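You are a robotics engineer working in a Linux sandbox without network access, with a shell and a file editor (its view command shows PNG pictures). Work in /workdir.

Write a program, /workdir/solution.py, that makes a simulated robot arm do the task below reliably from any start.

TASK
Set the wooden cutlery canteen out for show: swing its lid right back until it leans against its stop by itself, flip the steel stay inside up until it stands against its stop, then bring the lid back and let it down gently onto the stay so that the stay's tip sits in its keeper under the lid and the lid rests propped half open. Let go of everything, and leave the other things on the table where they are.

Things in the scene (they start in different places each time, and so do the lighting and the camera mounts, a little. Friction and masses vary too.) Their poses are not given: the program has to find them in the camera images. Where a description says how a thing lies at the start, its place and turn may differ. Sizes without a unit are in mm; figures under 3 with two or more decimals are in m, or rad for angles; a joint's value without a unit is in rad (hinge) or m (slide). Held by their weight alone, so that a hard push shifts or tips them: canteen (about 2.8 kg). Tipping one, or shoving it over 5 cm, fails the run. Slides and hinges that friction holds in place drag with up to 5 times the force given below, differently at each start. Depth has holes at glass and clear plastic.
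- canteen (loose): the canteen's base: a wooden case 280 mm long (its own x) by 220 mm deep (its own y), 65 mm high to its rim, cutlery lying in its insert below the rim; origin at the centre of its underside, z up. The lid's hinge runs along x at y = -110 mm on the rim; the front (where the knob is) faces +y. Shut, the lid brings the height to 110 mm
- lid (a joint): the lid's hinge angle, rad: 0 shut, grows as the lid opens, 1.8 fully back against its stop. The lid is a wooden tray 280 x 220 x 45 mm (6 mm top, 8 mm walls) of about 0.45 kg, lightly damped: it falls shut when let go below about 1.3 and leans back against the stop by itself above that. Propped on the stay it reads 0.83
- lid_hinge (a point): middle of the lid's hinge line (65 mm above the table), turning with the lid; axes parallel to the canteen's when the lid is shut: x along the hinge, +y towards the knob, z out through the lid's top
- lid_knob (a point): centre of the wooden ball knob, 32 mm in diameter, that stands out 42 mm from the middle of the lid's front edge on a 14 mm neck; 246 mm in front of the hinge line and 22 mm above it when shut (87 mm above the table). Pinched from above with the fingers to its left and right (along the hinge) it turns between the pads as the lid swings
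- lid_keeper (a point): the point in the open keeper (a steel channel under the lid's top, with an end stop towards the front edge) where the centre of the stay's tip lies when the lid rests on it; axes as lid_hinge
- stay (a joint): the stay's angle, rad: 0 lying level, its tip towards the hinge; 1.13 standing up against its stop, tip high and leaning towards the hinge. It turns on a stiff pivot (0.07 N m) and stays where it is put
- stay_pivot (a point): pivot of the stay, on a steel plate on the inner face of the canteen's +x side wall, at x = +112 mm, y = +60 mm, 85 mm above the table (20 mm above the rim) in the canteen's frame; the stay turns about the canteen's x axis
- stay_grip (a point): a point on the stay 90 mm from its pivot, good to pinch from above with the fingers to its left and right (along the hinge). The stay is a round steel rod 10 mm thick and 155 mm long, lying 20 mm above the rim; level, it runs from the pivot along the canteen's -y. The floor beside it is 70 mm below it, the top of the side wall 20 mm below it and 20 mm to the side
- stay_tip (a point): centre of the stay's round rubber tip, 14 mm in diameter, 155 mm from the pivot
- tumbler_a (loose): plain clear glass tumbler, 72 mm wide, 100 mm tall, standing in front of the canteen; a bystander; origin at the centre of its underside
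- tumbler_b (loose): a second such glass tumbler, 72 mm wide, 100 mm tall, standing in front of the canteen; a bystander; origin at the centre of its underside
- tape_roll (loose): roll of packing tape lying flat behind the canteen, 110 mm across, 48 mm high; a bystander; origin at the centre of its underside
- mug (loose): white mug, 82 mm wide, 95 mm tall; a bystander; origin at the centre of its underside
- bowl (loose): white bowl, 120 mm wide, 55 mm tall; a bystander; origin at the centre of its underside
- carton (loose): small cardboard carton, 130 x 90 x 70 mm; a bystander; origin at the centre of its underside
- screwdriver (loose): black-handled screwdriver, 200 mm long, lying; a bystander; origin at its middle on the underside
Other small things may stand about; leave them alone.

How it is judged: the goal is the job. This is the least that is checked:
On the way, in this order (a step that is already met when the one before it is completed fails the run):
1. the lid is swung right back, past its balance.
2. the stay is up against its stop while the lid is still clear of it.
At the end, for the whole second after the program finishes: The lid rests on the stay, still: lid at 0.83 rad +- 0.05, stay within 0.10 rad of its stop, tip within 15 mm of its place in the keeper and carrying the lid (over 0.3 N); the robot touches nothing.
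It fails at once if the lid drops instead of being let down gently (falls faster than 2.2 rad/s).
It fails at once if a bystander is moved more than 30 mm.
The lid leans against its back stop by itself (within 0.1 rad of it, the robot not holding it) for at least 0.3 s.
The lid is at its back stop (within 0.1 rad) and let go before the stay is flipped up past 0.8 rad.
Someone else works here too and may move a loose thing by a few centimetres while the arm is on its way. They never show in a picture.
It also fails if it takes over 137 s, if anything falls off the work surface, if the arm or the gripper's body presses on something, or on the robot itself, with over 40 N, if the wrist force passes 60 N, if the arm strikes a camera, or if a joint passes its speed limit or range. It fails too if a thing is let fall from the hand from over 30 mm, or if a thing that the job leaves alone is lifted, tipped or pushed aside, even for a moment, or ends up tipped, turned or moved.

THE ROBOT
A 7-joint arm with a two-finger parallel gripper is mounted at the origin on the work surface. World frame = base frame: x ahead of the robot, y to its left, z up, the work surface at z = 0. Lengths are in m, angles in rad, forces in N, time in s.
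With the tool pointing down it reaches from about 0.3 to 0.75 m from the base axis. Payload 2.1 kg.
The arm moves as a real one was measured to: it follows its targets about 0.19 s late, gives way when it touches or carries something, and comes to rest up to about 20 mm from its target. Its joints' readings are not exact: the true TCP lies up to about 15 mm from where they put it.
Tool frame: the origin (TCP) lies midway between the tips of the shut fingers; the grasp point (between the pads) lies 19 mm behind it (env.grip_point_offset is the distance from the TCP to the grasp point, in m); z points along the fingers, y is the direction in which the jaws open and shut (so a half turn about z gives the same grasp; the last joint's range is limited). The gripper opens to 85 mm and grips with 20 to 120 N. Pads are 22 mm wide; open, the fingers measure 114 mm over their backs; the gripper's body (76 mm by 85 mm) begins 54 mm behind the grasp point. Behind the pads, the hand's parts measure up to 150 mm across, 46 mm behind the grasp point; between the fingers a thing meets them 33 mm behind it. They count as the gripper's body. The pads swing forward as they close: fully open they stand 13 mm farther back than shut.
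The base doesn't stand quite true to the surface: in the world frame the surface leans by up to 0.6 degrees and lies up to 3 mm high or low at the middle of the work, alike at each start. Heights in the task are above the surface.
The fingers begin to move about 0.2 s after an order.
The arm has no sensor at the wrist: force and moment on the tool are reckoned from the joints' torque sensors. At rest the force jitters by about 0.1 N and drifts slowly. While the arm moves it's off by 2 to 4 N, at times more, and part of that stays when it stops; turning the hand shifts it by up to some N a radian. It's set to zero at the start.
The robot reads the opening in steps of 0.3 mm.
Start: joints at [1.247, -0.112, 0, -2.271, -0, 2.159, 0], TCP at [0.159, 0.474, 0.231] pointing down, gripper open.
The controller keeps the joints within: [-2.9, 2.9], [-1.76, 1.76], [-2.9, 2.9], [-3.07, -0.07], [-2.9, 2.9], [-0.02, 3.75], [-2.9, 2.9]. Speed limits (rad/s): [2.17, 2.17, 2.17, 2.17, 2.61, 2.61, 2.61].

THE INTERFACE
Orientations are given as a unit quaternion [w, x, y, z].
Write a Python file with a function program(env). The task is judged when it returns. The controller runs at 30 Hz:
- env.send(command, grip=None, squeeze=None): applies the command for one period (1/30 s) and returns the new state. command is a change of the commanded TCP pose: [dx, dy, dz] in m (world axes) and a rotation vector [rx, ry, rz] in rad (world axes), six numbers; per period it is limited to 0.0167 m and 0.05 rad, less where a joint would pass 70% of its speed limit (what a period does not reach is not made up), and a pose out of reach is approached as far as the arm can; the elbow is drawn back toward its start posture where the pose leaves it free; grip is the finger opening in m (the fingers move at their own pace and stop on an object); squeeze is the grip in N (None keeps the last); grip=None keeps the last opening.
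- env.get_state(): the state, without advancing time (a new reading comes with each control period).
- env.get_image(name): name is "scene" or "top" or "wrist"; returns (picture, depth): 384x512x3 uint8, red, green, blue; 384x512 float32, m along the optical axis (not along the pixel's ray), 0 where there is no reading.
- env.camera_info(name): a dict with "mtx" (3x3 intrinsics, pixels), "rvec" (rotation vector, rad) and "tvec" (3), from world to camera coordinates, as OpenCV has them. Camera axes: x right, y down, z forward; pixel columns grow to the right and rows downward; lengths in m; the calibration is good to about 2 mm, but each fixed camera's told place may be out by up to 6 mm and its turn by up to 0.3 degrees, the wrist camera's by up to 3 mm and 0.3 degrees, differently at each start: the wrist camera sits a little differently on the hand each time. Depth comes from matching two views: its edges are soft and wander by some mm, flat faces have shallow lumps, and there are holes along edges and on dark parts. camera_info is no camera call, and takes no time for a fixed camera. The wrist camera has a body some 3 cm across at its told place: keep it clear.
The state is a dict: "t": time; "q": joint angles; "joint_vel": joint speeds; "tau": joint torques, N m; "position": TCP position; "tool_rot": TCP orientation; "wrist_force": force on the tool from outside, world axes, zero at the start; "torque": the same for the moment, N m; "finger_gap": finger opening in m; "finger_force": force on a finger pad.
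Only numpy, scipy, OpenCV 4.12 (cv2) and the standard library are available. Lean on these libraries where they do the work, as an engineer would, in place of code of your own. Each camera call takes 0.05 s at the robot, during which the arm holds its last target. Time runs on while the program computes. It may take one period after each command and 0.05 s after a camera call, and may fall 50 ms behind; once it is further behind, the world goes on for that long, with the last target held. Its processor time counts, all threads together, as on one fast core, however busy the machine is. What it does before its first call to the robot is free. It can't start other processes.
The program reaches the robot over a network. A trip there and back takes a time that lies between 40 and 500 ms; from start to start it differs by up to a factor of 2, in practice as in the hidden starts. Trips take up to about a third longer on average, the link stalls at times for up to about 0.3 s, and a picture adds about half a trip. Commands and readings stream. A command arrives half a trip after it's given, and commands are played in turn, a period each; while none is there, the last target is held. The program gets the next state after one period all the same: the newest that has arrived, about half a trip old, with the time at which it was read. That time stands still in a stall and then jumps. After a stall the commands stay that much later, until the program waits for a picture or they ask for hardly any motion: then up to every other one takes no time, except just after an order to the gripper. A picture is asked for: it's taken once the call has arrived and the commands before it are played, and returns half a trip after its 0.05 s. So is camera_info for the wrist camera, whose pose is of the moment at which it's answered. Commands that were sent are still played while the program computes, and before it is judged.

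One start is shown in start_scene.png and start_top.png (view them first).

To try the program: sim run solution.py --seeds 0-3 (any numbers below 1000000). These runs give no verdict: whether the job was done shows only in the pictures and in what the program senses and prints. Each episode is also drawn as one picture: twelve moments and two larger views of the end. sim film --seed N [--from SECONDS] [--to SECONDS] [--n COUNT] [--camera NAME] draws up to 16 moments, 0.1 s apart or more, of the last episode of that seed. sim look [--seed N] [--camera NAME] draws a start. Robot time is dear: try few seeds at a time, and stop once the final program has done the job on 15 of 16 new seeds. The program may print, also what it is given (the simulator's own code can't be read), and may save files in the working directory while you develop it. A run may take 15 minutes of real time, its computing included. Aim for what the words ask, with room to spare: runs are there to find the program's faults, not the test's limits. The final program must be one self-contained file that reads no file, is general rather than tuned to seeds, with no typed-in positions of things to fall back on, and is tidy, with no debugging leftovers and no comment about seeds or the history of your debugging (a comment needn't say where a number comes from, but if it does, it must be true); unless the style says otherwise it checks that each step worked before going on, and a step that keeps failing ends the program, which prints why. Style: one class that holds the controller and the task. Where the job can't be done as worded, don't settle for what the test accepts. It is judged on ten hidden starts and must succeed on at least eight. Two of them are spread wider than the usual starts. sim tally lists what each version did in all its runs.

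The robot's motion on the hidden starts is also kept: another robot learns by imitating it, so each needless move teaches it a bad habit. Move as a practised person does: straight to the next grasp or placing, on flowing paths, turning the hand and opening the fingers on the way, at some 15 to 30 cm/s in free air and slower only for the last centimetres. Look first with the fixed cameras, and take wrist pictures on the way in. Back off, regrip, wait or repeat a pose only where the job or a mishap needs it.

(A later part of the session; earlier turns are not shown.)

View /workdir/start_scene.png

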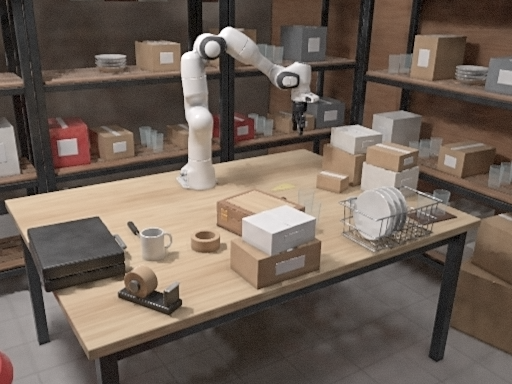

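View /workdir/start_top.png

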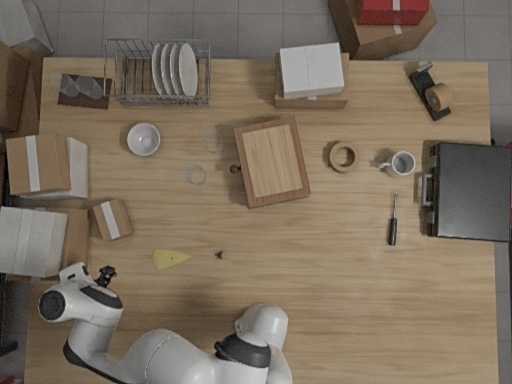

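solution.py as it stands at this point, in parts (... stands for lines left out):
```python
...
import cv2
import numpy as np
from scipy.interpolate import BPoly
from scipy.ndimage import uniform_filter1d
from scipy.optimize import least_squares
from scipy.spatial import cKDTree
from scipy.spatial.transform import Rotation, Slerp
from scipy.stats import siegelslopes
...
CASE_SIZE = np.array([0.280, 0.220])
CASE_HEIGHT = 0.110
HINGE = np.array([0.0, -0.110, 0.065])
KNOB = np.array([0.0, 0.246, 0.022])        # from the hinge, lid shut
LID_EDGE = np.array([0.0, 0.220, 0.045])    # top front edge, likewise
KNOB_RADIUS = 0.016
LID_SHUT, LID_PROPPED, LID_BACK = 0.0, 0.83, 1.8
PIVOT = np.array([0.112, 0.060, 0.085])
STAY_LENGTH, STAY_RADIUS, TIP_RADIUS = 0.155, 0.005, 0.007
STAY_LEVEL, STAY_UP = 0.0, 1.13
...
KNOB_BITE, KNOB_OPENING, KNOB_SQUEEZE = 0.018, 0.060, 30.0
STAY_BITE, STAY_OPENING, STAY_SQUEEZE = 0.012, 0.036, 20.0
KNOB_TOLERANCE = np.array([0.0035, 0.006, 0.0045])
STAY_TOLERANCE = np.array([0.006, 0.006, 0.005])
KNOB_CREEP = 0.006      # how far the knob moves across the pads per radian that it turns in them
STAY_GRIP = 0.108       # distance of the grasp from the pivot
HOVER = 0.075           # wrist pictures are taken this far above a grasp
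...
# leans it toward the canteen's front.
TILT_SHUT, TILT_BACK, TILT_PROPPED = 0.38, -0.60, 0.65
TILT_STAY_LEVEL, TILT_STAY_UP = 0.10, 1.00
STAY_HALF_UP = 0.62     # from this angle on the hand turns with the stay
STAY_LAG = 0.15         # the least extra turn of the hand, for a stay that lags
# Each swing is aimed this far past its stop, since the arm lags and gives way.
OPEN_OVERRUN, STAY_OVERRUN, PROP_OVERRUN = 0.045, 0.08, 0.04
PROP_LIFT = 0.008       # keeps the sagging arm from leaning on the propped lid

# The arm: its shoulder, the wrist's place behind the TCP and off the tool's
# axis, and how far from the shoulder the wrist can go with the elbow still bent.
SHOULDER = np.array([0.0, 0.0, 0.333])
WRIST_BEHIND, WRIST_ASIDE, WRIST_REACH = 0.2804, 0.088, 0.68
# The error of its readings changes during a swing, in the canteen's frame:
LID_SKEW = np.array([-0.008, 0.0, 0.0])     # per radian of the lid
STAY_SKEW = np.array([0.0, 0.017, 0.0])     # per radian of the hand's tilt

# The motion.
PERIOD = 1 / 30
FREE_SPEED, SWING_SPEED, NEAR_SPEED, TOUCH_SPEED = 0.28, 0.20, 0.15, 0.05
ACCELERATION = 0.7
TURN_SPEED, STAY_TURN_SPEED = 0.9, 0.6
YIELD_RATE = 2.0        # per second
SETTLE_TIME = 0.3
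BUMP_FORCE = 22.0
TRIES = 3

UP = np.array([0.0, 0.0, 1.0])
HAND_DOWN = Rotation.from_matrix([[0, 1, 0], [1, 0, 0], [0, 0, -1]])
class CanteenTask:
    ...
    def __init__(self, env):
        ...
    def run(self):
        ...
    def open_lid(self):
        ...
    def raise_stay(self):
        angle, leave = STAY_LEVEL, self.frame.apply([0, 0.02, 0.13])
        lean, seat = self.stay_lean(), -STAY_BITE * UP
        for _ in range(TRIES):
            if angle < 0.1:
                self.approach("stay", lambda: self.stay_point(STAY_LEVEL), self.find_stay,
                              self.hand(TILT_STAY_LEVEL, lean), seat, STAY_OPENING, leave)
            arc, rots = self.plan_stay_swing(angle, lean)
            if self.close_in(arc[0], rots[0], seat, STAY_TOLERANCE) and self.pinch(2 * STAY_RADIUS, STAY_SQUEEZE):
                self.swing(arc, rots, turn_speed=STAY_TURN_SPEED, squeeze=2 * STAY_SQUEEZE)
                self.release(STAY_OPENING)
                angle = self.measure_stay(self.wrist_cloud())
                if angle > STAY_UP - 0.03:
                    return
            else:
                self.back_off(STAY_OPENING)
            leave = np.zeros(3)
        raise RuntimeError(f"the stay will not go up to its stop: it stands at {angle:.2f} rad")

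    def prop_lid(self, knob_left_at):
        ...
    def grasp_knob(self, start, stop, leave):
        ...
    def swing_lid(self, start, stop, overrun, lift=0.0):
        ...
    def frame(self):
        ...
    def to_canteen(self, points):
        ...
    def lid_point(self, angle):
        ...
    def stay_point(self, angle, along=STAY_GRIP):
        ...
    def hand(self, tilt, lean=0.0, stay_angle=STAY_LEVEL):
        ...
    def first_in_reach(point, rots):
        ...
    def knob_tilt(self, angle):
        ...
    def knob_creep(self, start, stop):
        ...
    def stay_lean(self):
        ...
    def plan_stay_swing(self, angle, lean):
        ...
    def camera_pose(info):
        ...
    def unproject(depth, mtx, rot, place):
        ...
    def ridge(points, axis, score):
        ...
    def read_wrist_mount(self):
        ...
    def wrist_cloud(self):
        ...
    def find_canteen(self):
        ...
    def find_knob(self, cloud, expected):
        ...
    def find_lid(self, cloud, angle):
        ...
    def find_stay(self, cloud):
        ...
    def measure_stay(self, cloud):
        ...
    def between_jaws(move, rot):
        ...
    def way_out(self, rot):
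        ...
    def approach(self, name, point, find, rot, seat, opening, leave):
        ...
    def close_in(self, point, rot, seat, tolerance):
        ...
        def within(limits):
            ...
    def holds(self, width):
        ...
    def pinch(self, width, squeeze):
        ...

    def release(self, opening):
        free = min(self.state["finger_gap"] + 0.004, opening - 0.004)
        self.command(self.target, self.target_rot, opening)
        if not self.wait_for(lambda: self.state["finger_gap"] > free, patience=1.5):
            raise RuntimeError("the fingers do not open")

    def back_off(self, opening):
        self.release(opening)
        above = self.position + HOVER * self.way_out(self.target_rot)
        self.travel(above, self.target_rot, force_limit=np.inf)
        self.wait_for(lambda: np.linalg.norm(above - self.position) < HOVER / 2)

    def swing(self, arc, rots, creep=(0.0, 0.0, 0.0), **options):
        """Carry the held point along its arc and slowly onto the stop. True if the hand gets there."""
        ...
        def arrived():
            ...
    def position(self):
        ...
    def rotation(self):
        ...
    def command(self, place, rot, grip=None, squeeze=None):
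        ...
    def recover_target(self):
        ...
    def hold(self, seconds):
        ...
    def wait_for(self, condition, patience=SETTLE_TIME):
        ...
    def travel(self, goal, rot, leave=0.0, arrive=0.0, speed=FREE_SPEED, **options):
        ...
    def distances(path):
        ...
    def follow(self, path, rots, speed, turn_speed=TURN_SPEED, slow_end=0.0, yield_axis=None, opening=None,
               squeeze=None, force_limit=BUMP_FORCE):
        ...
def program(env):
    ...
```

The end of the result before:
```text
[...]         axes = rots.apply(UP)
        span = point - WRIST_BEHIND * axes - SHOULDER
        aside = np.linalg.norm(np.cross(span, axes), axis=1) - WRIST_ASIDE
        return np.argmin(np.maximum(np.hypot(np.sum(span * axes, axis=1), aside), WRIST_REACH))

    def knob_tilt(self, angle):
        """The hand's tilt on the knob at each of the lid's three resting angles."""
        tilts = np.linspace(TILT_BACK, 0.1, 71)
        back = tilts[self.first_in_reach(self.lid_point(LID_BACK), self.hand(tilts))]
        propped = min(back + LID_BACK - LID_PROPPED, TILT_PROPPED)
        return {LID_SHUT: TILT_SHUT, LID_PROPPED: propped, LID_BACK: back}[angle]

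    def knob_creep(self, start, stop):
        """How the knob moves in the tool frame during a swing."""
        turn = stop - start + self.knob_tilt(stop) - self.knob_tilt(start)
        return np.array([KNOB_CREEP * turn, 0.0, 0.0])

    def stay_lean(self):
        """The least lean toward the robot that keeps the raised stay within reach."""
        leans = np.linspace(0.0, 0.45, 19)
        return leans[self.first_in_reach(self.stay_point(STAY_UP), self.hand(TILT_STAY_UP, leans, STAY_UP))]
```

```bash
cd /workdir; sed -i 's|= 0.28, 0.20, 0.15, 0.05|= 0.28, 0.17, 0.15, 0.05|; s|STAY_TURN_SPEED = 0.9, 0.6|STAY_TURN_SPEED = 0.8, 0.6|; s|0.088, 0.68|0.088, 0.67|; s|PROP_LIFT = 0.008|PROP_LIFT = 0.007|' solution.py
cat solution.py harness.txt extra.txt > dev.py; (sim run dev.py --seeds 14-15; sim run dev.py --seeds 9) | grep -E "seed|peaks|lid before|Done|Stop|measure|nudge"
```

```text
seed 14: ran (40.79 s, 0.18 s of it while the program computed)
  peaks (forces smoothed over 0.04 s; joint_speed as a share of its limit): {'wrist_N': 7.1, 'joint_speed': 0.55}
          lid before (1.799, array([-0.8145,  0.2816, -1.2954])) after (1.799, array([-0.1339,  2.0339, -1.3821])) inhand [ 0.0044 -0.001  -0.0174] spring [ 0.0007  0.004  -0.0006]
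     25.1 measure_stay 1.1395552158355713 (array([ 0.0035,  0.0177, -0.002 ]), 'lean 0.00 back -0.56')
          lid before (0.821, array([ 3.3022, -5.1243, -1.0026])) after (0.822, array([ 1.7809,  0.9484, -1.3906])) inhand [ 0.0024 -0.0012 -0.0196] spring [-0.0024  0.0048 -0.0041]
    Done: the lid rests on the stay at 0.83 rad.
seed 15: ran (38.56 s, 0.25 s of it while the program computed)
  peaks (forces smoothed over 0.04 s; joint_speed as a share of its limit): {'wrist_N': 9.42, 'joint_speed': 0.37}
          lid before (1.797, array([-4.7242, -2.4578,  2.3079])) after (1.798, array([-0.8279, -0.9381,  3.7014])) inhand [ 0.0022  0.0023 -0.019 ] spring [0.0035 0.0039 0.0033]
     23.1 measure_stay 1.1399589776992798 (array([0.0009, 0.0173, 0.0033]), 'lean 0.00 back -0.60')
          lid before (0.82, array([-1.5823, -0.8337,  6.142 ])) after (0.822, array([-1.5772, -1.1693,  2.2283])) inhand [-0.001   0.0024 -0.0185] spring [-0.0019  0.0018 -0.0106]
    Done: the lid rests on the stay at 0.83 rad.
seed 14 drawn, picture: /workdir/pics/film_35_14.png
seed 15 drawn, picture: /workdir/pics/film_35_15.png
seed 9: ran (42.68 s, 0.1 s of it while the program computed)
  peaks (forces smoothed over 0.04 s; joint_speed as a share of its limit): {'wrist_N': 7.79, 'joint_speed': 0.36}
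          lid before (1.798, array([-3.3908, -3.0909,  0.2661])) after (1.8, array([ 0.4028, -1.5135, -2.1994])) inhand [ 0.0035 -0.0016 -0.0181] spring [0.0044 0.0051 0.0019]
     26.3 measure_stay 1.139677882194519 (array([0.0009, 0.0183, 0.0015]), 'lean 0.00 back -0.60')
          lid before (0.821, array([-3.4086, -1.0305,  1.7587])) after (0.823, array([ 1.0543, -0.3459, -2.5732])) inhand [-0.0003 -0.0017 -0.0193] spring [-0.0008  0.0043 -0.0076]
    Done: the lid rests on the stay at 0.83 rad.
seed 9 drawn, picture: /workdir/pics/film_36_9.png
```

```bash
cd /workdir; python3 - <<'E'
s=open('solution.py').read()
def rep(a,b):
    global s
    assert s.count(a)==1,a;s=s.replace(a,b)
rep("                if angle > STAY_UP - 0.03:","                print(f\"The stay stands at {angle:.2f} rad.\")\n                if angle > STAY_UP - 0.03:")
rep("    def back_off(self, opening):\n","    def back_off(self, opening):\n        print(\"The grasp missed; backing off.\")\n")
rep("< 0.055:\n                break\n","< 0.055:\n                break\n            print(f\"The {name} is not where it was expected.\")\n")
open('solution.py','w').write(s)
E
sed -n '200,$p' solution.py | tail -n 190; sim run solution.py --seeds 100-107 | grep -v drawn
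```

```text
        """The angle of the stay between the open fingers; also updates the canteen's place from its tip."""
        points = self.to_canteen(cloud.reshape(-1, 3))
        grasp = self.to_canteen(self.position - STAY_BITE * self.rotation.apply(UP))
        rod = points[(abs(points[:, 0] - grasp[0]) < 0.014) & (points[:, 2] > PIVOT[2] - 0.005)
                     & (np.linalg.norm(points - grasp, axis=1) < 0.09)]
        if len(rod) < 100:
            raise RuntimeError("the stay is out of sight after its swing")
        dy, dz, y, z = cv2.fitLine(np.float32(1000 * rod[:, 1:]), cv2.DIST_L1, 0, 0.01, 0.001)[:, 0]
        angle = float(np.arctan2(abs(dz), abs(dy)))
        rod = rod[abs((rod[:, 1:] - np.array([y, z]) / 1000) @ [dz, -dy]) < STAY_RADIUS]
        along = rod @ [0, -np.cos(angle), np.sin(angle)]
        tip = np.median(rod[along > along.max() - 2 * TIP_RADIUS], axis=0)
        tip -= STAY_RADIUS * np.array([0, np.sin(angle), np.cos(angle)])
        self.origin += self.origin + self.frame.apply(tip) - self.stay_point(angle, STAY_LENGTH)
        return angle

    # ------------------------------------------------------------ skills

    @staticmethod
    def between_jaws(move, rot):
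        """The part of a move that keeps a thing midway between the jaws."""
        jaws = rot.apply([0, 1, 0])
        return move - (move @ jaws) * jaws

    def way_out(self, rot):
        way = self.between_jaws(UP, rot)
        return way / np.linalg.norm(way)

    def approach(self, name, point, find, rot, seat, opening, leave):
        """Come in above a grasp and measure it; follow the thing if it has been moved far."""
        leave, arrive, seen = self.between_jaws(leave, self.target_rot), 0.08 * self.way_out(rot), False
        for _ in range(TRIES):
            expected = point()
            above = expected - rot.apply(seat) + HOVER * self.way_out(rot)
            if np.linalg.norm(above - self.target) < 0.1:
                leave = arrive = np.zeros(3)
            if not self.travel(above, rot, leave, arrive, opening=opening):
                raise RuntimeError(f"the hand met something on its way to the {name}")
            self.hold(SETTLE_TIME)
            seen = find(self.wrist_cloud())
            self.recover_target()
            if seen and np.linalg.norm(point() - expected) < 0.055:
                break
            print(f"The {name} is not where it was expected.")
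        if not seen:
            raise RuntimeError(f"the wrist camera does not find the {name}")

    def close_in(self, point, rot, seat, tolerance):
        """Bring the point to its seat in the tool frame, making up for where the arm comes to rest."""
        goal = point - rot.apply(seat)

        def within(limits):
            return np.all(abs(rot.inv().apply(goal - self.position)) < limits)

        # Part of the arm's present sideways lag persists, and it ends a descent a little short in x.
        aim = goal + (self.target - self.position) * [0.6, 0.6, 0] + [0.002, 0, 0]
        height = ((self.target - aim) @ self.way_out(rot)) * self.way_out(rot)
        across = aim + height - self.target
        if not self.travel(aim, rot, across, 0.8 * height, NEAR_SPEED):
            return False
        for _ in range(TRIES):
            if self.wait_for(lambda: within(tolerance)):
                return True
            miss = goal - self.position
            if not within(0.015) or not self.travel(self.target + miss, rot, speed=TOUCH_SPEED):
                return False
        return self.wait_for(lambda: within(1.5 * tolerance))

    def holds(self, width):
        return self.state["finger_force"] > 8.0 and abs(self.state["finger_gap"] - width) < 0.004

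    def pinch(self, width, squeeze):
        self.command(self.target, self.target_rot, 0.0, squeeze)
        return self.wait_for(lambda: self.holds(width), patience=1.0)

    def release(self, opening):
        free = min(self.state["finger_gap"] + 0.004, opening - 0.004)
        self.command(self.target, self.target_rot, opening)
        if not self.wait_for(lambda: self.state["finger_gap"] > free, patience=1.5):
            raise RuntimeError("the fingers do not open")

    def back_off(self, opening):
        print("The grasp missed; backing off.")
        self.release(opening)
        above = self.position + HOVER * self.way_out(self.target_rot)
        self.travel(above, self.target_rot, force_limit=np.inf)
        self.wait_for(lambda: np.linalg.norm(above - self.position) < HOVER / 2)

    def swing(self, arc, rots, creep=(0.0, 0.0, 0.0), **options):
        """Carry the held point along its arc and slowly onto the stop. True if the hand gets there."""
        share = np.linspace(0, 1, len(arc))
        seat = self.target_rot.inv().apply(arc[0] - self.position)
        path = arc - rots.apply(seat + np.outer(share, creep))
        slack = np.outer(np.clip(1 - 3 * share, 0, 1), self.target - path[0])
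        if not self.follow(path + slack, rots, SWING_SPEED, slow_end=0.02, **options):
            return False
        self.hold(SETTLE_TIME)
        ahead = (arc[-1] - arc[-2]) / np.linalg.norm(arc[-1] - arc[-2])

        def arrived():
            return (path[-1] - self.position) @ ahead < 0.018

        if self.wait_for(arrived):
            return True
        if np.dot(self.state["wrist_force"], ahead) < -5.0:
            return (path[-1] - self.position) @ ahead < 0.03
        self.travel(self.target + 0.7 * (path[-1] - self.position), rots[-1], speed=TOUCH_SPEED)
        return self.wait_for(arrived)

    # ------------------------------------------------------------ control

    @property
    def position(self):
        return np.array(self.state["position"])

    @property
    def rotation(self):
        return Rotation.from_quat(np.roll(self.state["tool_rot"], -1))

    def command(self, place, rot, grip=None, squeeze=None):
        change = np.r_[place - self.target, (rot * self.target_rot.inv()).as_rotvec()]
        self.state = self.env.send(change, grip=grip, squeeze=squeeze)
        self.target, self.target_rot = place, rot

    def recover_target(self):
        """At rest in free air: if the controller cut commands short, count on from the pose reached."""
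        if (np.linalg.norm(self.target - self.position) > 0.025
                or (self.target_rot * self.rotation.inv()).magnitude() > 0.1):
            self.target, self.target_rot = self.position, self.rotation

    def hold(self, seconds):
        for _ in range(round(seconds / PERIOD)):
            self.command(self.target, self.target_rot)

    def wait_for(self, condition, patience=SETTLE_TIME):
        """Hold until the condition is met. False if the robot comes to rest without meeting it."""
        due = self.state["t"] + self.trip + patience
        while not condition():
            moving = np.abs(self.state["joint_vel"]).max() > 0.03
            if self.state["t"] > due + (1.0 if moving else 0.0):
                return False
            self.hold(PERIOD)
        return True

    def travel(self, goal, rot, leave=0.0, arrive=0.0, speed=FREE_SPEED, **options):
        """One curve to the goal, setting out along `leave` and coming in from `arrive`."""
        knots = np.array([self.target, self.target + 0.6 * leave, self.target + leave, goal + arrive, goal])
        path = BPoly(knots[:, None], [0, 1])(np.linspace(0, 1, 200))
        done = self.distances(path)
        turning = Slerp([0, 1], Rotation.concatenate([self.target_rot, rot]))
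        return self.follow(path, turning(np.minimum(1.1 * done / done[-1], 1)), speed, **options)

    @staticmethod
    def distances(path):
        return np.r_[0, np.cumsum(np.linalg.norm(np.diff(path, axis=0), axis=1) + 1e-9)]

    def follow(self, path, rots, speed, turn_speed=TURN_SPEED, slow_end=0.0, yield_axis=None, opening=None,
               squeeze=None, force_limit=BUMP_FORCE):
        """Run smoothly through the poses, setting the fingers on the way.

        Along `yield_axis` the target drifts to where a held thing leads the hand.
        Returns False, at once, if the force on the hand passes the limit.
        """
        done = self.distances(path)
        left = done[-1] - done
        pace = np.minimum(speed, np.sqrt(2 * ACCELERATION * np.minimum(done, left)))
        pace = np.minimum(pace, np.sqrt(TOUCH_SPEED ** 2 + 2 * ACCELERATION * np.maximum(left - slow_end, 0)))
        moving = 2 * np.diff(done) / (pace[1:] + pace[:-1])
        turning = (rots[1:] * rots[:-1].inv()).magnitude() / turn_speed
        times = np.r_[0, np.cumsum(np.maximum(moving, turning))]
        ticks = np.arange(-4, times[-1] / PERIOD + 6) * PERIOD
        first = self.target_rot
        plan = np.column_stack([path, (rots * first.inv()).as_rotvec()])
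        plan = np.column_stack([np.interp(ticks, times, column) for column in plan.T])
        drift = np.zeros(3)
        for tick, pose in enumerate(uniform_filter1d(plan, 11, axis=0, mode="nearest")):
            if yield_axis is not None:
                drift += YIELD_RATE * PERIOD * ((self.position - self.target) @ yield_axis) * yield_axis
            fingers = (opening, squeeze) if tick == len(ticks) // 2 else ()
            self.command(pose[:3] + drift, Rotation.from_rotvec(pose[3:]) * first, *fingers)
            if np.linalg.norm(self.state["wrist_force"]) > force_limit:
                return False
        return True


def program(env):
    try:
        CanteenTask(env).run()
    except RuntimeError as reason:
        print(f"Stopped: {reason}.")
seed 100: ran (32.39 s, 0.12 s of it while the program computed)
  peaks (forces smoothed over 0.04 s; joint_speed as a share of its limit): {'wrist_N': 6.16, 'joint_speed': 0.41}
  printed:
    The stay stands at 1.14 rad.
    Done: the lid rests on the stay at 0.82 rad.
seed 101: ran (36.58 s, 0.06 s of it while the program computed)
  peaks (forces smoothed over 0.04 s; joint_speed as a share of its limit): {'wrist_N': 7.33, 'joint_speed': 0.35}
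  printed:
    The stay stands at 1.14 rad.
    Done: the lid rests on the stay at 0.83 rad.
seed 102: ran (36.07 s, 0.05 s of it while the program computed)
  peaks (forces smoothed over 0.04 s; joint_speed as a share of its limit): {'wrist_N': 6.42, 'joint_speed': 0.36}
  printed:
    The stay stands at 1.14 rad.
    Done: the lid rests on the stay at 0.83 rad.
seed 103: ran (35.93 s, 0.12 s of it while the program computed)
  peaks (forces smoothed over 0.04 s; joint_speed as a share of its limit): {'wrist_N': 7.92, 'joint_speed': 0.61}
  printed:
    The stay stands at 1.14 rad.
    Done: the lid rests on the stay at 0.82 rad.
seed 104: ran (34.12 s, 0.07 s of it while the program computed)
  peaks (forces smoothed over 0.04 s; joint_speed as a share of its limit): {'wrist_N': 7.14, 'joint_speed': 0.36}
  printed:
    The stay stands at 1.14 rad.
    Done: the lid rests on the stay at 0.83 rad.
seed 105: ran (32.32 s, 0.05 s of it while the program computed)
  peaks (forces smoothed over 0.04 s; joint_speed as a share of its limit): {'wrist_N': 6.32, 'joint_speed': 0.37}
  printed:
    The stay stands at 1.14 rad.
    Done: the lid rests on the stay at 0.83 rad.
seed 106: ran (31.87 s, 0.07 s of it while the program computed)
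  peaks (forces smoothed over 0.04 s; joint_speed as a share of its limit): {'wrist_N': 6.66, 'joint_speed': 0.37}
  printed:
    The stay stands at 1.14 rad.
    Done: the lid rests on the stay at 0.83 rad.
seed 107: ran (33.3 s, 0.06 s of it while the program computed)
  peaks (forces smoothed over 0.04 s; joint_speed as a share of its limit): {'wrist_N': 6.79, 'joint_speed': 0.38}
  printed:
    The stay stands at 1.14 rad.
    Done: the lid rests on the stay at 0.83 rad.
8 run
```

```bash
cd /workdir; sim run solution.py --seeds 108-115 | grep -v drawn
python3 - <<'E'
import cv2,glob,subprocess,numpy as np
T=[]
for s in range(100,116):
    e=cv2.imread(glob.glob(f'pics/film_*_{s}.png')[0])[675:]
    a=cv2.imread(subprocess.check_output(f'sim look --seed {s} --camera top',shell=True,text=True).split()[-1])
    b=cv2.resize(e[:,600:],(512,384),interpolation=cv2.INTER_AREA)
    T.append(np.hstack([a[70:270,90:450],b[70:270,90:450],cv2.resize(e[:,:600],(266,200),interpolation=cv2.INTER_AREA)]))
cv2.imwrite('m.png',np.hstack([np.vstack(T[:8]),np.vstack(T[8:])]))
E
sim tally | tail -n 8
```

View /workdir/m.png

```text
seed 108: ran (33.88 s, 0.06 s of it while the program computed)
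  peaks (forces smoothed over 0.04 s; joint_speed as a share of its limit): {'wrist_N': 6.74, 'joint_speed': 0.37}
  printed:
    The stay stands at 1.14 rad.
    Done: the lid rests on the stay at 0.82 rad.
seed 109: ran (34.08 s, 0.06 s of it while the program computed)
  peaks (forces smoothed over 0.04 s; joint_speed as a share of its limit): {'wrist_N': 7.05, 'joint_speed': 0.36}
  printed:
    The stay stands at 1.14 rad.
    Done: the lid rests on the stay at 0.83 rad.
seed 110: ran (32.15 s, 0.06 s of it while the program computed)
  peaks (forces smoothed over 0.04 s; joint_speed as a share of its limit): {'wrist_N': 7.28, 'joint_speed': 0.36}
  printed:
    The stay stands at 1.14 rad.
    Done: the lid rests on the stay at 0.82 rad.
seed 111: ran (34.82 s, 0.06 s of it while the program computed)
  peaks (forces smoothed over 0.04 s; joint_speed as a share of its limit): {'wrist_N': 6.62, 'joint_speed': 0.52}
  printed:
    The stay stands at 1.14 rad.
    Done: the lid rests on the stay at 0.83 rad.
seed 112: ran (35.18 s, 0.05 s of it while the program computed)
  peaks (forces smoothed over 0.04 s; joint_speed as a share of its limit): {'wrist_N': 6.3, 'joint_speed': 0.31}
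  printed:
    The stay stands at 1.14 rad.
    Done: the lid rests on the stay at 0.83 rad.
seed 113: ran (32.4 s, 0.11 s of it while the program computed)
  peaks (forces smoothed over 0.04 s; joint_speed as a share of its limit): {'wrist_N': 6.47, 'joint_speed': 0.38}
  printed:
    The stay stands at 1.14 rad.
    Done: the lid rests on the stay at 0.84 rad.
seed 114: ran (33.18 s, 0.06 s of it while the program computed)
  peaks (forces smoothed over 0.04 s; joint_speed as a share of its limit): {'wrist_N': 6.42, 'joint_speed': 0.38}
  printed:
    The stay stands at 1.14 rad.
    Done: the lid rests on the stay at 0.83 rad.
seed 115: ran (36.06 s, 0.06 s of it while the program computed)
  peaks (forces smoothed over 0.04 s; joint_speed as a share of its limit): {'wrist_N': 6.97, 'joint_speed': 0.48}
  printed:
    The stay stands at 1.14 rad.
    Done: the lid rests on the stay at 0.84 rad.
8 run
version 8, dev.py: 3 runs, on seeds 6-8; peak wrist force 9 N, highest fall 0 mm, largest shift of a thing to be left alone 0 mm
version 9, dev.py: 5 runs, on seeds 8-12; peak wrist force 8 N, highest fall 0 mm, largest shift of a thing to be left alone 0 mm
version 10, dev.py: 4 runs, on seeds 8-11; peak wrist force 9 N, highest fall 0 mm, largest shift of a thing to be left alone 0 mm
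version 11, dev.py: 5 runs, on seeds 8,11-14; peak wrist force 13 N, highest fall 0 mm, largest shift of a thing to be left alone 7 mm
version 12, dev.py: 1 runs, on seeds 14; peak wrist force 7 N, highest fall 0 mm, largest shift of a thing to be left alone 0 mm
version 13, dev.py: 1 runs, on seeds 3; peak wrist force 28 N, highest fall 0 mm, largest shift of a thing to be left alone 0 mm
version 14, dev.py: 3 runs, on seeds 9,14-15; peak wrist force 9 N, highest fall 0 mm, largest shift of a thing to be left alone 0 mm
version 15, solution.py as it stands: 16 runs, on seeds 100-115; peak wrist force 8 N, highest fall 0 mm, largest shift of a thing to be left alone 0 mm
```

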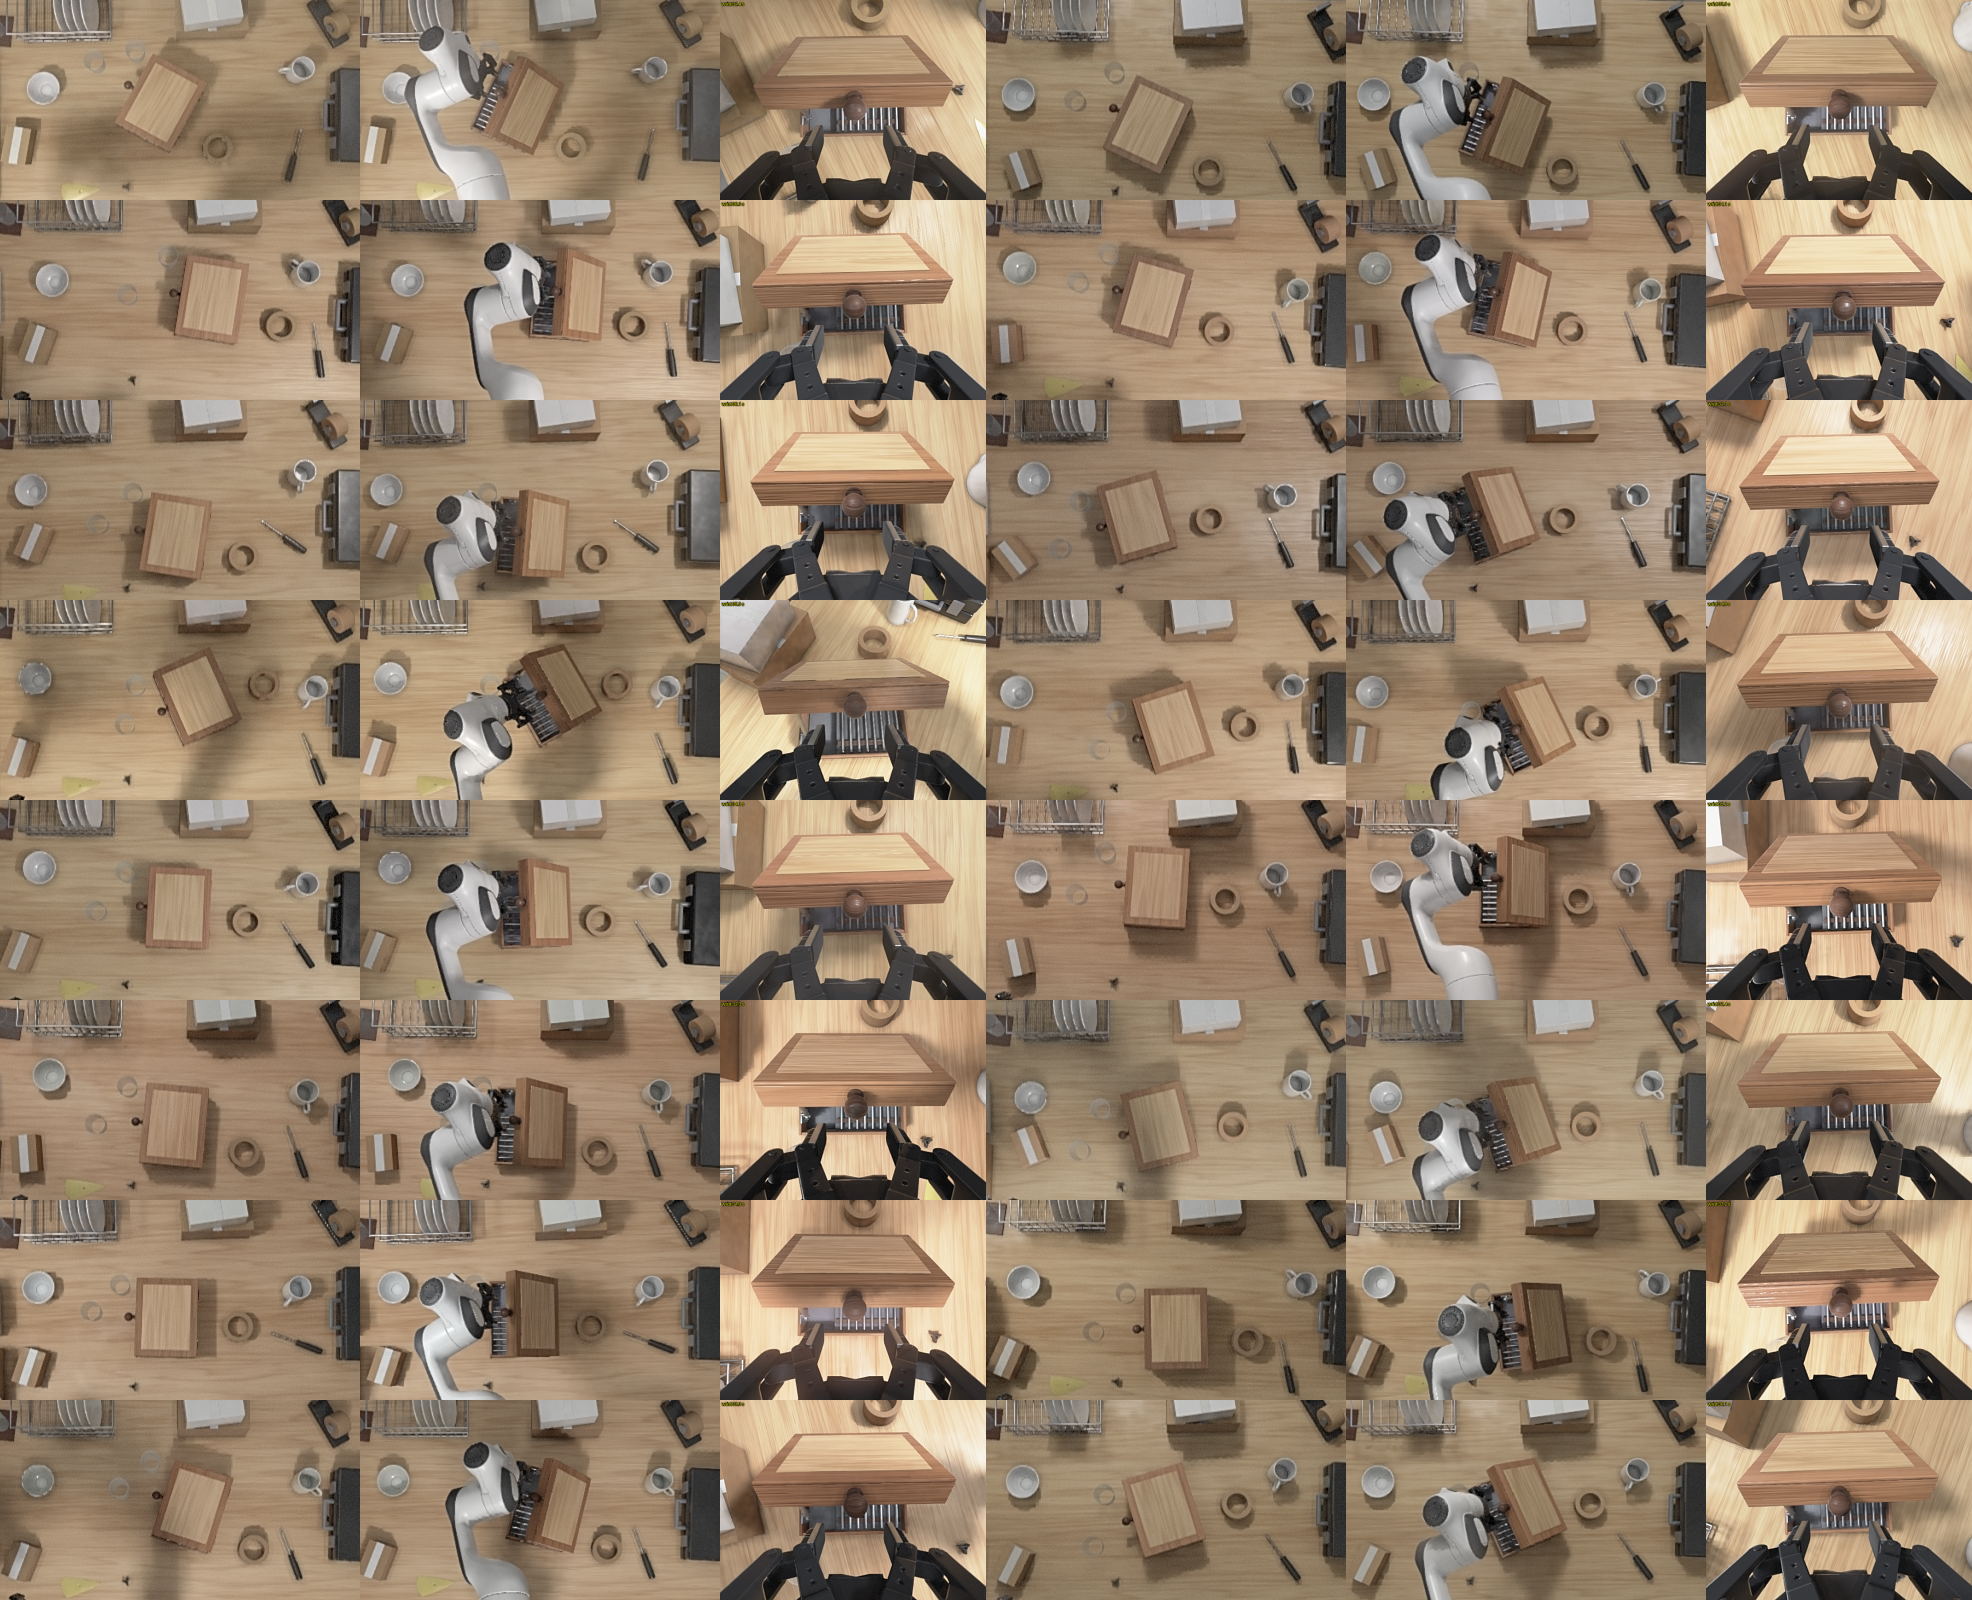

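```bash
cd /workdir; cp $(sim film --seed 103 --camera top --from 2 --to 35 --n 16 | awk '{print $NF}') m.png; sim tally | head -n 8
```

View /workdir/m.png

```text
versions 1-3: 4 runs
version 4, dev.py: 1 runs, on seeds 1; peak wrist force 8 N, highest fall 0 mm, largest shift of a thing to be left alone 0 mm
version 5, dev.py: 3 runs, on seeds 2-4; peak wrist force 13 N, highest fall 0 mm, largest shift of a thing to be left alone 24 mm
version 6, dev.py: 3 runs, on seeds 2-3,8; peak wrist force 9 N, highest fall 0 mm, largest shift of a thing to be left alone 0 mm
version 7, dev.py: 3 runs, on seeds 5-6,8; peak wrist force 8 N, highest fall 0 mm, largest shift of a thing to be left alone 0 mm
version 8, dev.py: 3 runs, on seeds 6-8; peak wrist force 9 N, highest fall 0 mm, largest shift of a thing to be left alone 0 mm
version 9, dev.py: 5 runs, on seeds 8-12; peak wrist force 8 N, highest fall 0 mm, largest shift of a thing to be left alone 0 mm
version 10, dev.py: 4 runs, on seeds 8-11; peak wrist force 9 N, highest fall 0 mm, largest shift of a thing to be left alone 0 mm
```

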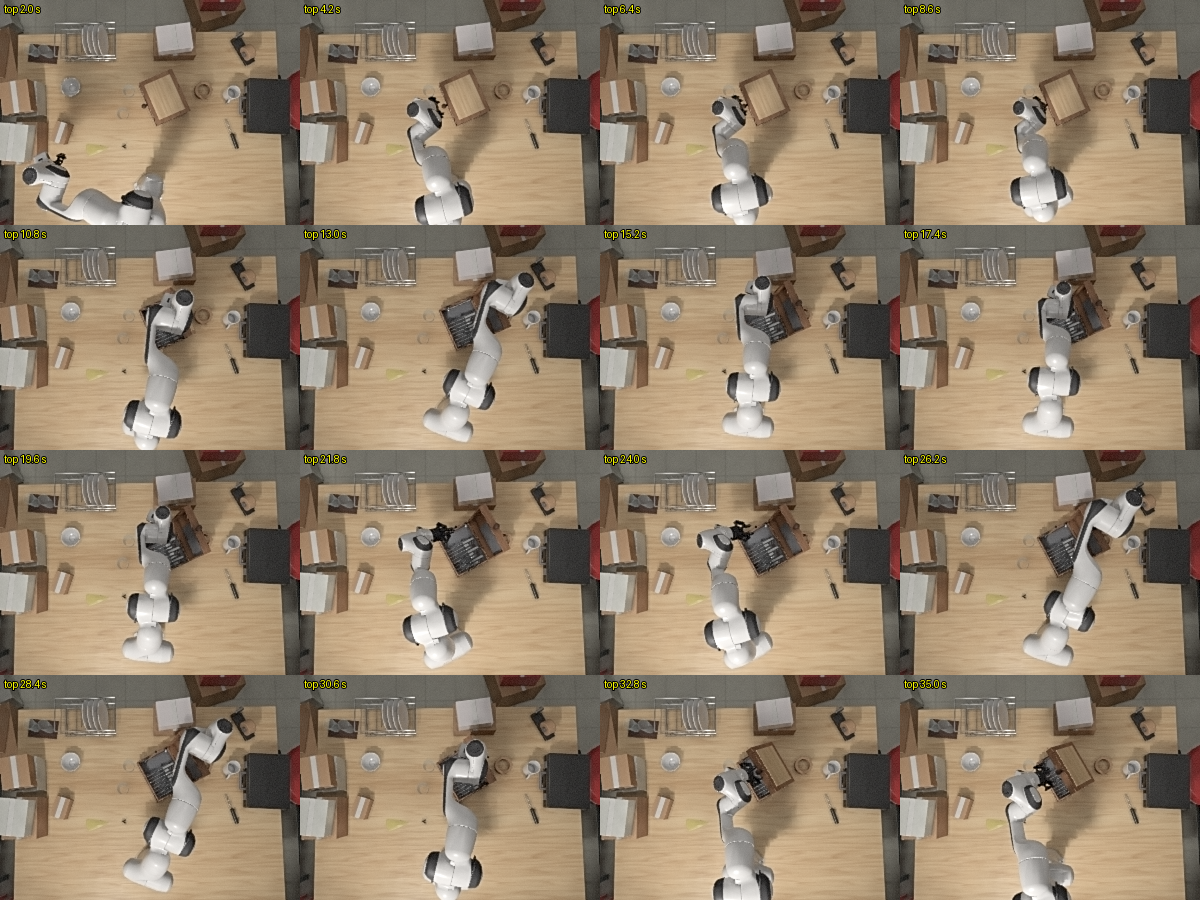

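```bash
cd /workdir; python3 - <<'E'
import cv2,numpy as np
m=cv2.imread('m.png');T=[]
for i in (0,3,5,6,8,9,10,11,12,15):
    t=m[i//4*225:,i%4*300:][55:140,130:220];t=cv2.resize(t,None,fx=4,fy=4,interpolation=cv2.INTER_CUBIC);cv2.putText(t,'%.1f'%(2+2.2*i),(5,20),0,.7,(0,255,255),2)
    for x in range(0,360,60):cv2.line(t,(x,0),(x,340),(0,255,0));cv2.line(t,(0,x),(360,x),(0,255,0))
    T.append(t)
cv2.imwrite('m2.png',np.vstack([np.hstack(T[:5]),np.hstack(T[5:])]))
E
```

View /workdir/m2.png

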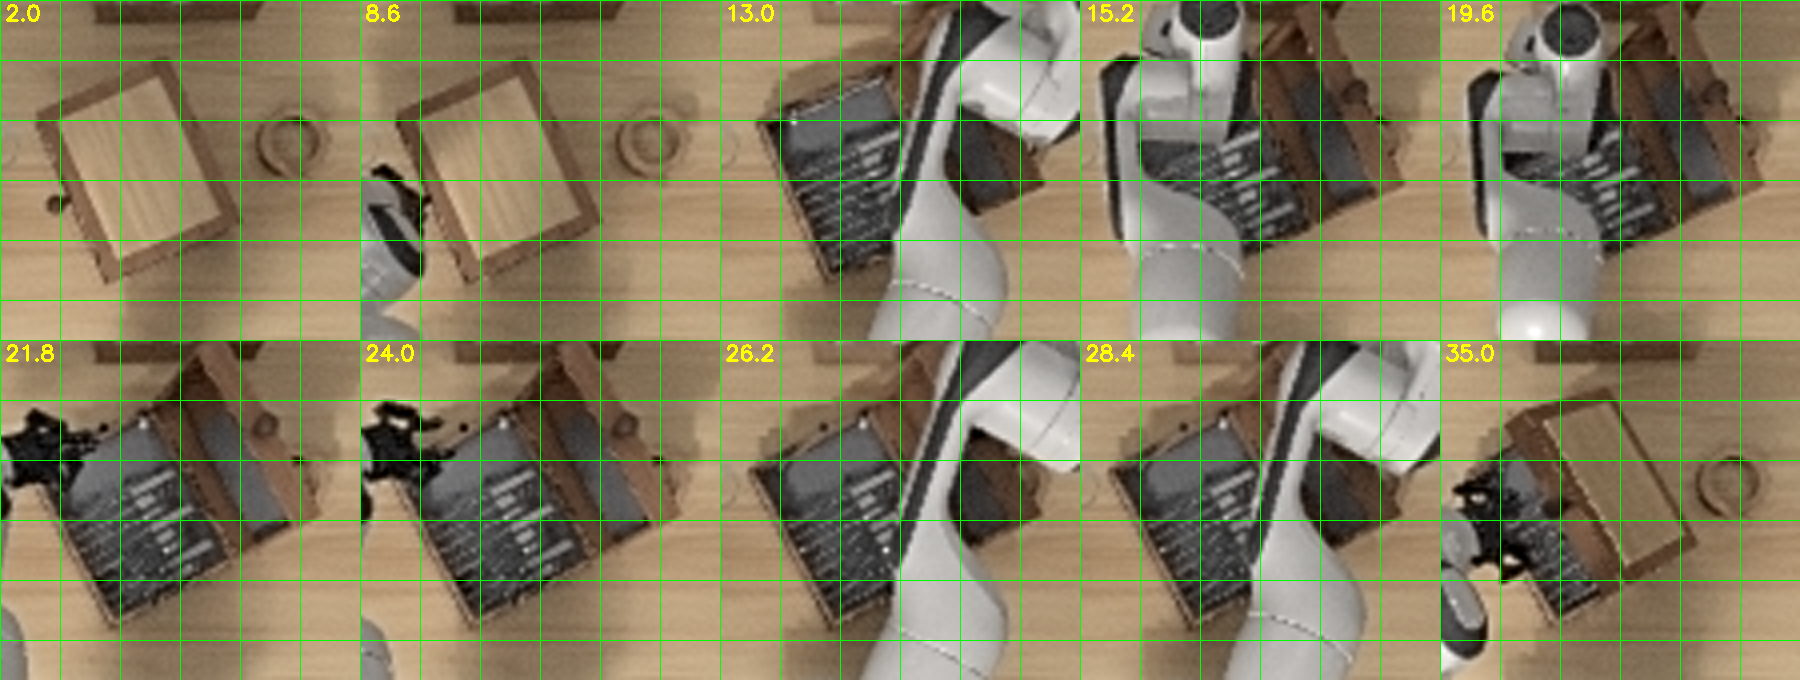

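```bash
cd /workdir; rm -rf d __pycache__ a.py cl.py dev.py ik.py probe.py rp.py side.py u.py v.py extra.txt harness.txt inj.txt m.png m2.png; ls; sim tally | tail -n 1
```

```text
pics
solution.py
start_scene.png
start_top.png
version 15, solution.py as it stands: 16 runs, on seeds 100-115; peak wrist force 8 N, highest fall 0 mm, largest shift of a thing to be left alone 0 mm
```

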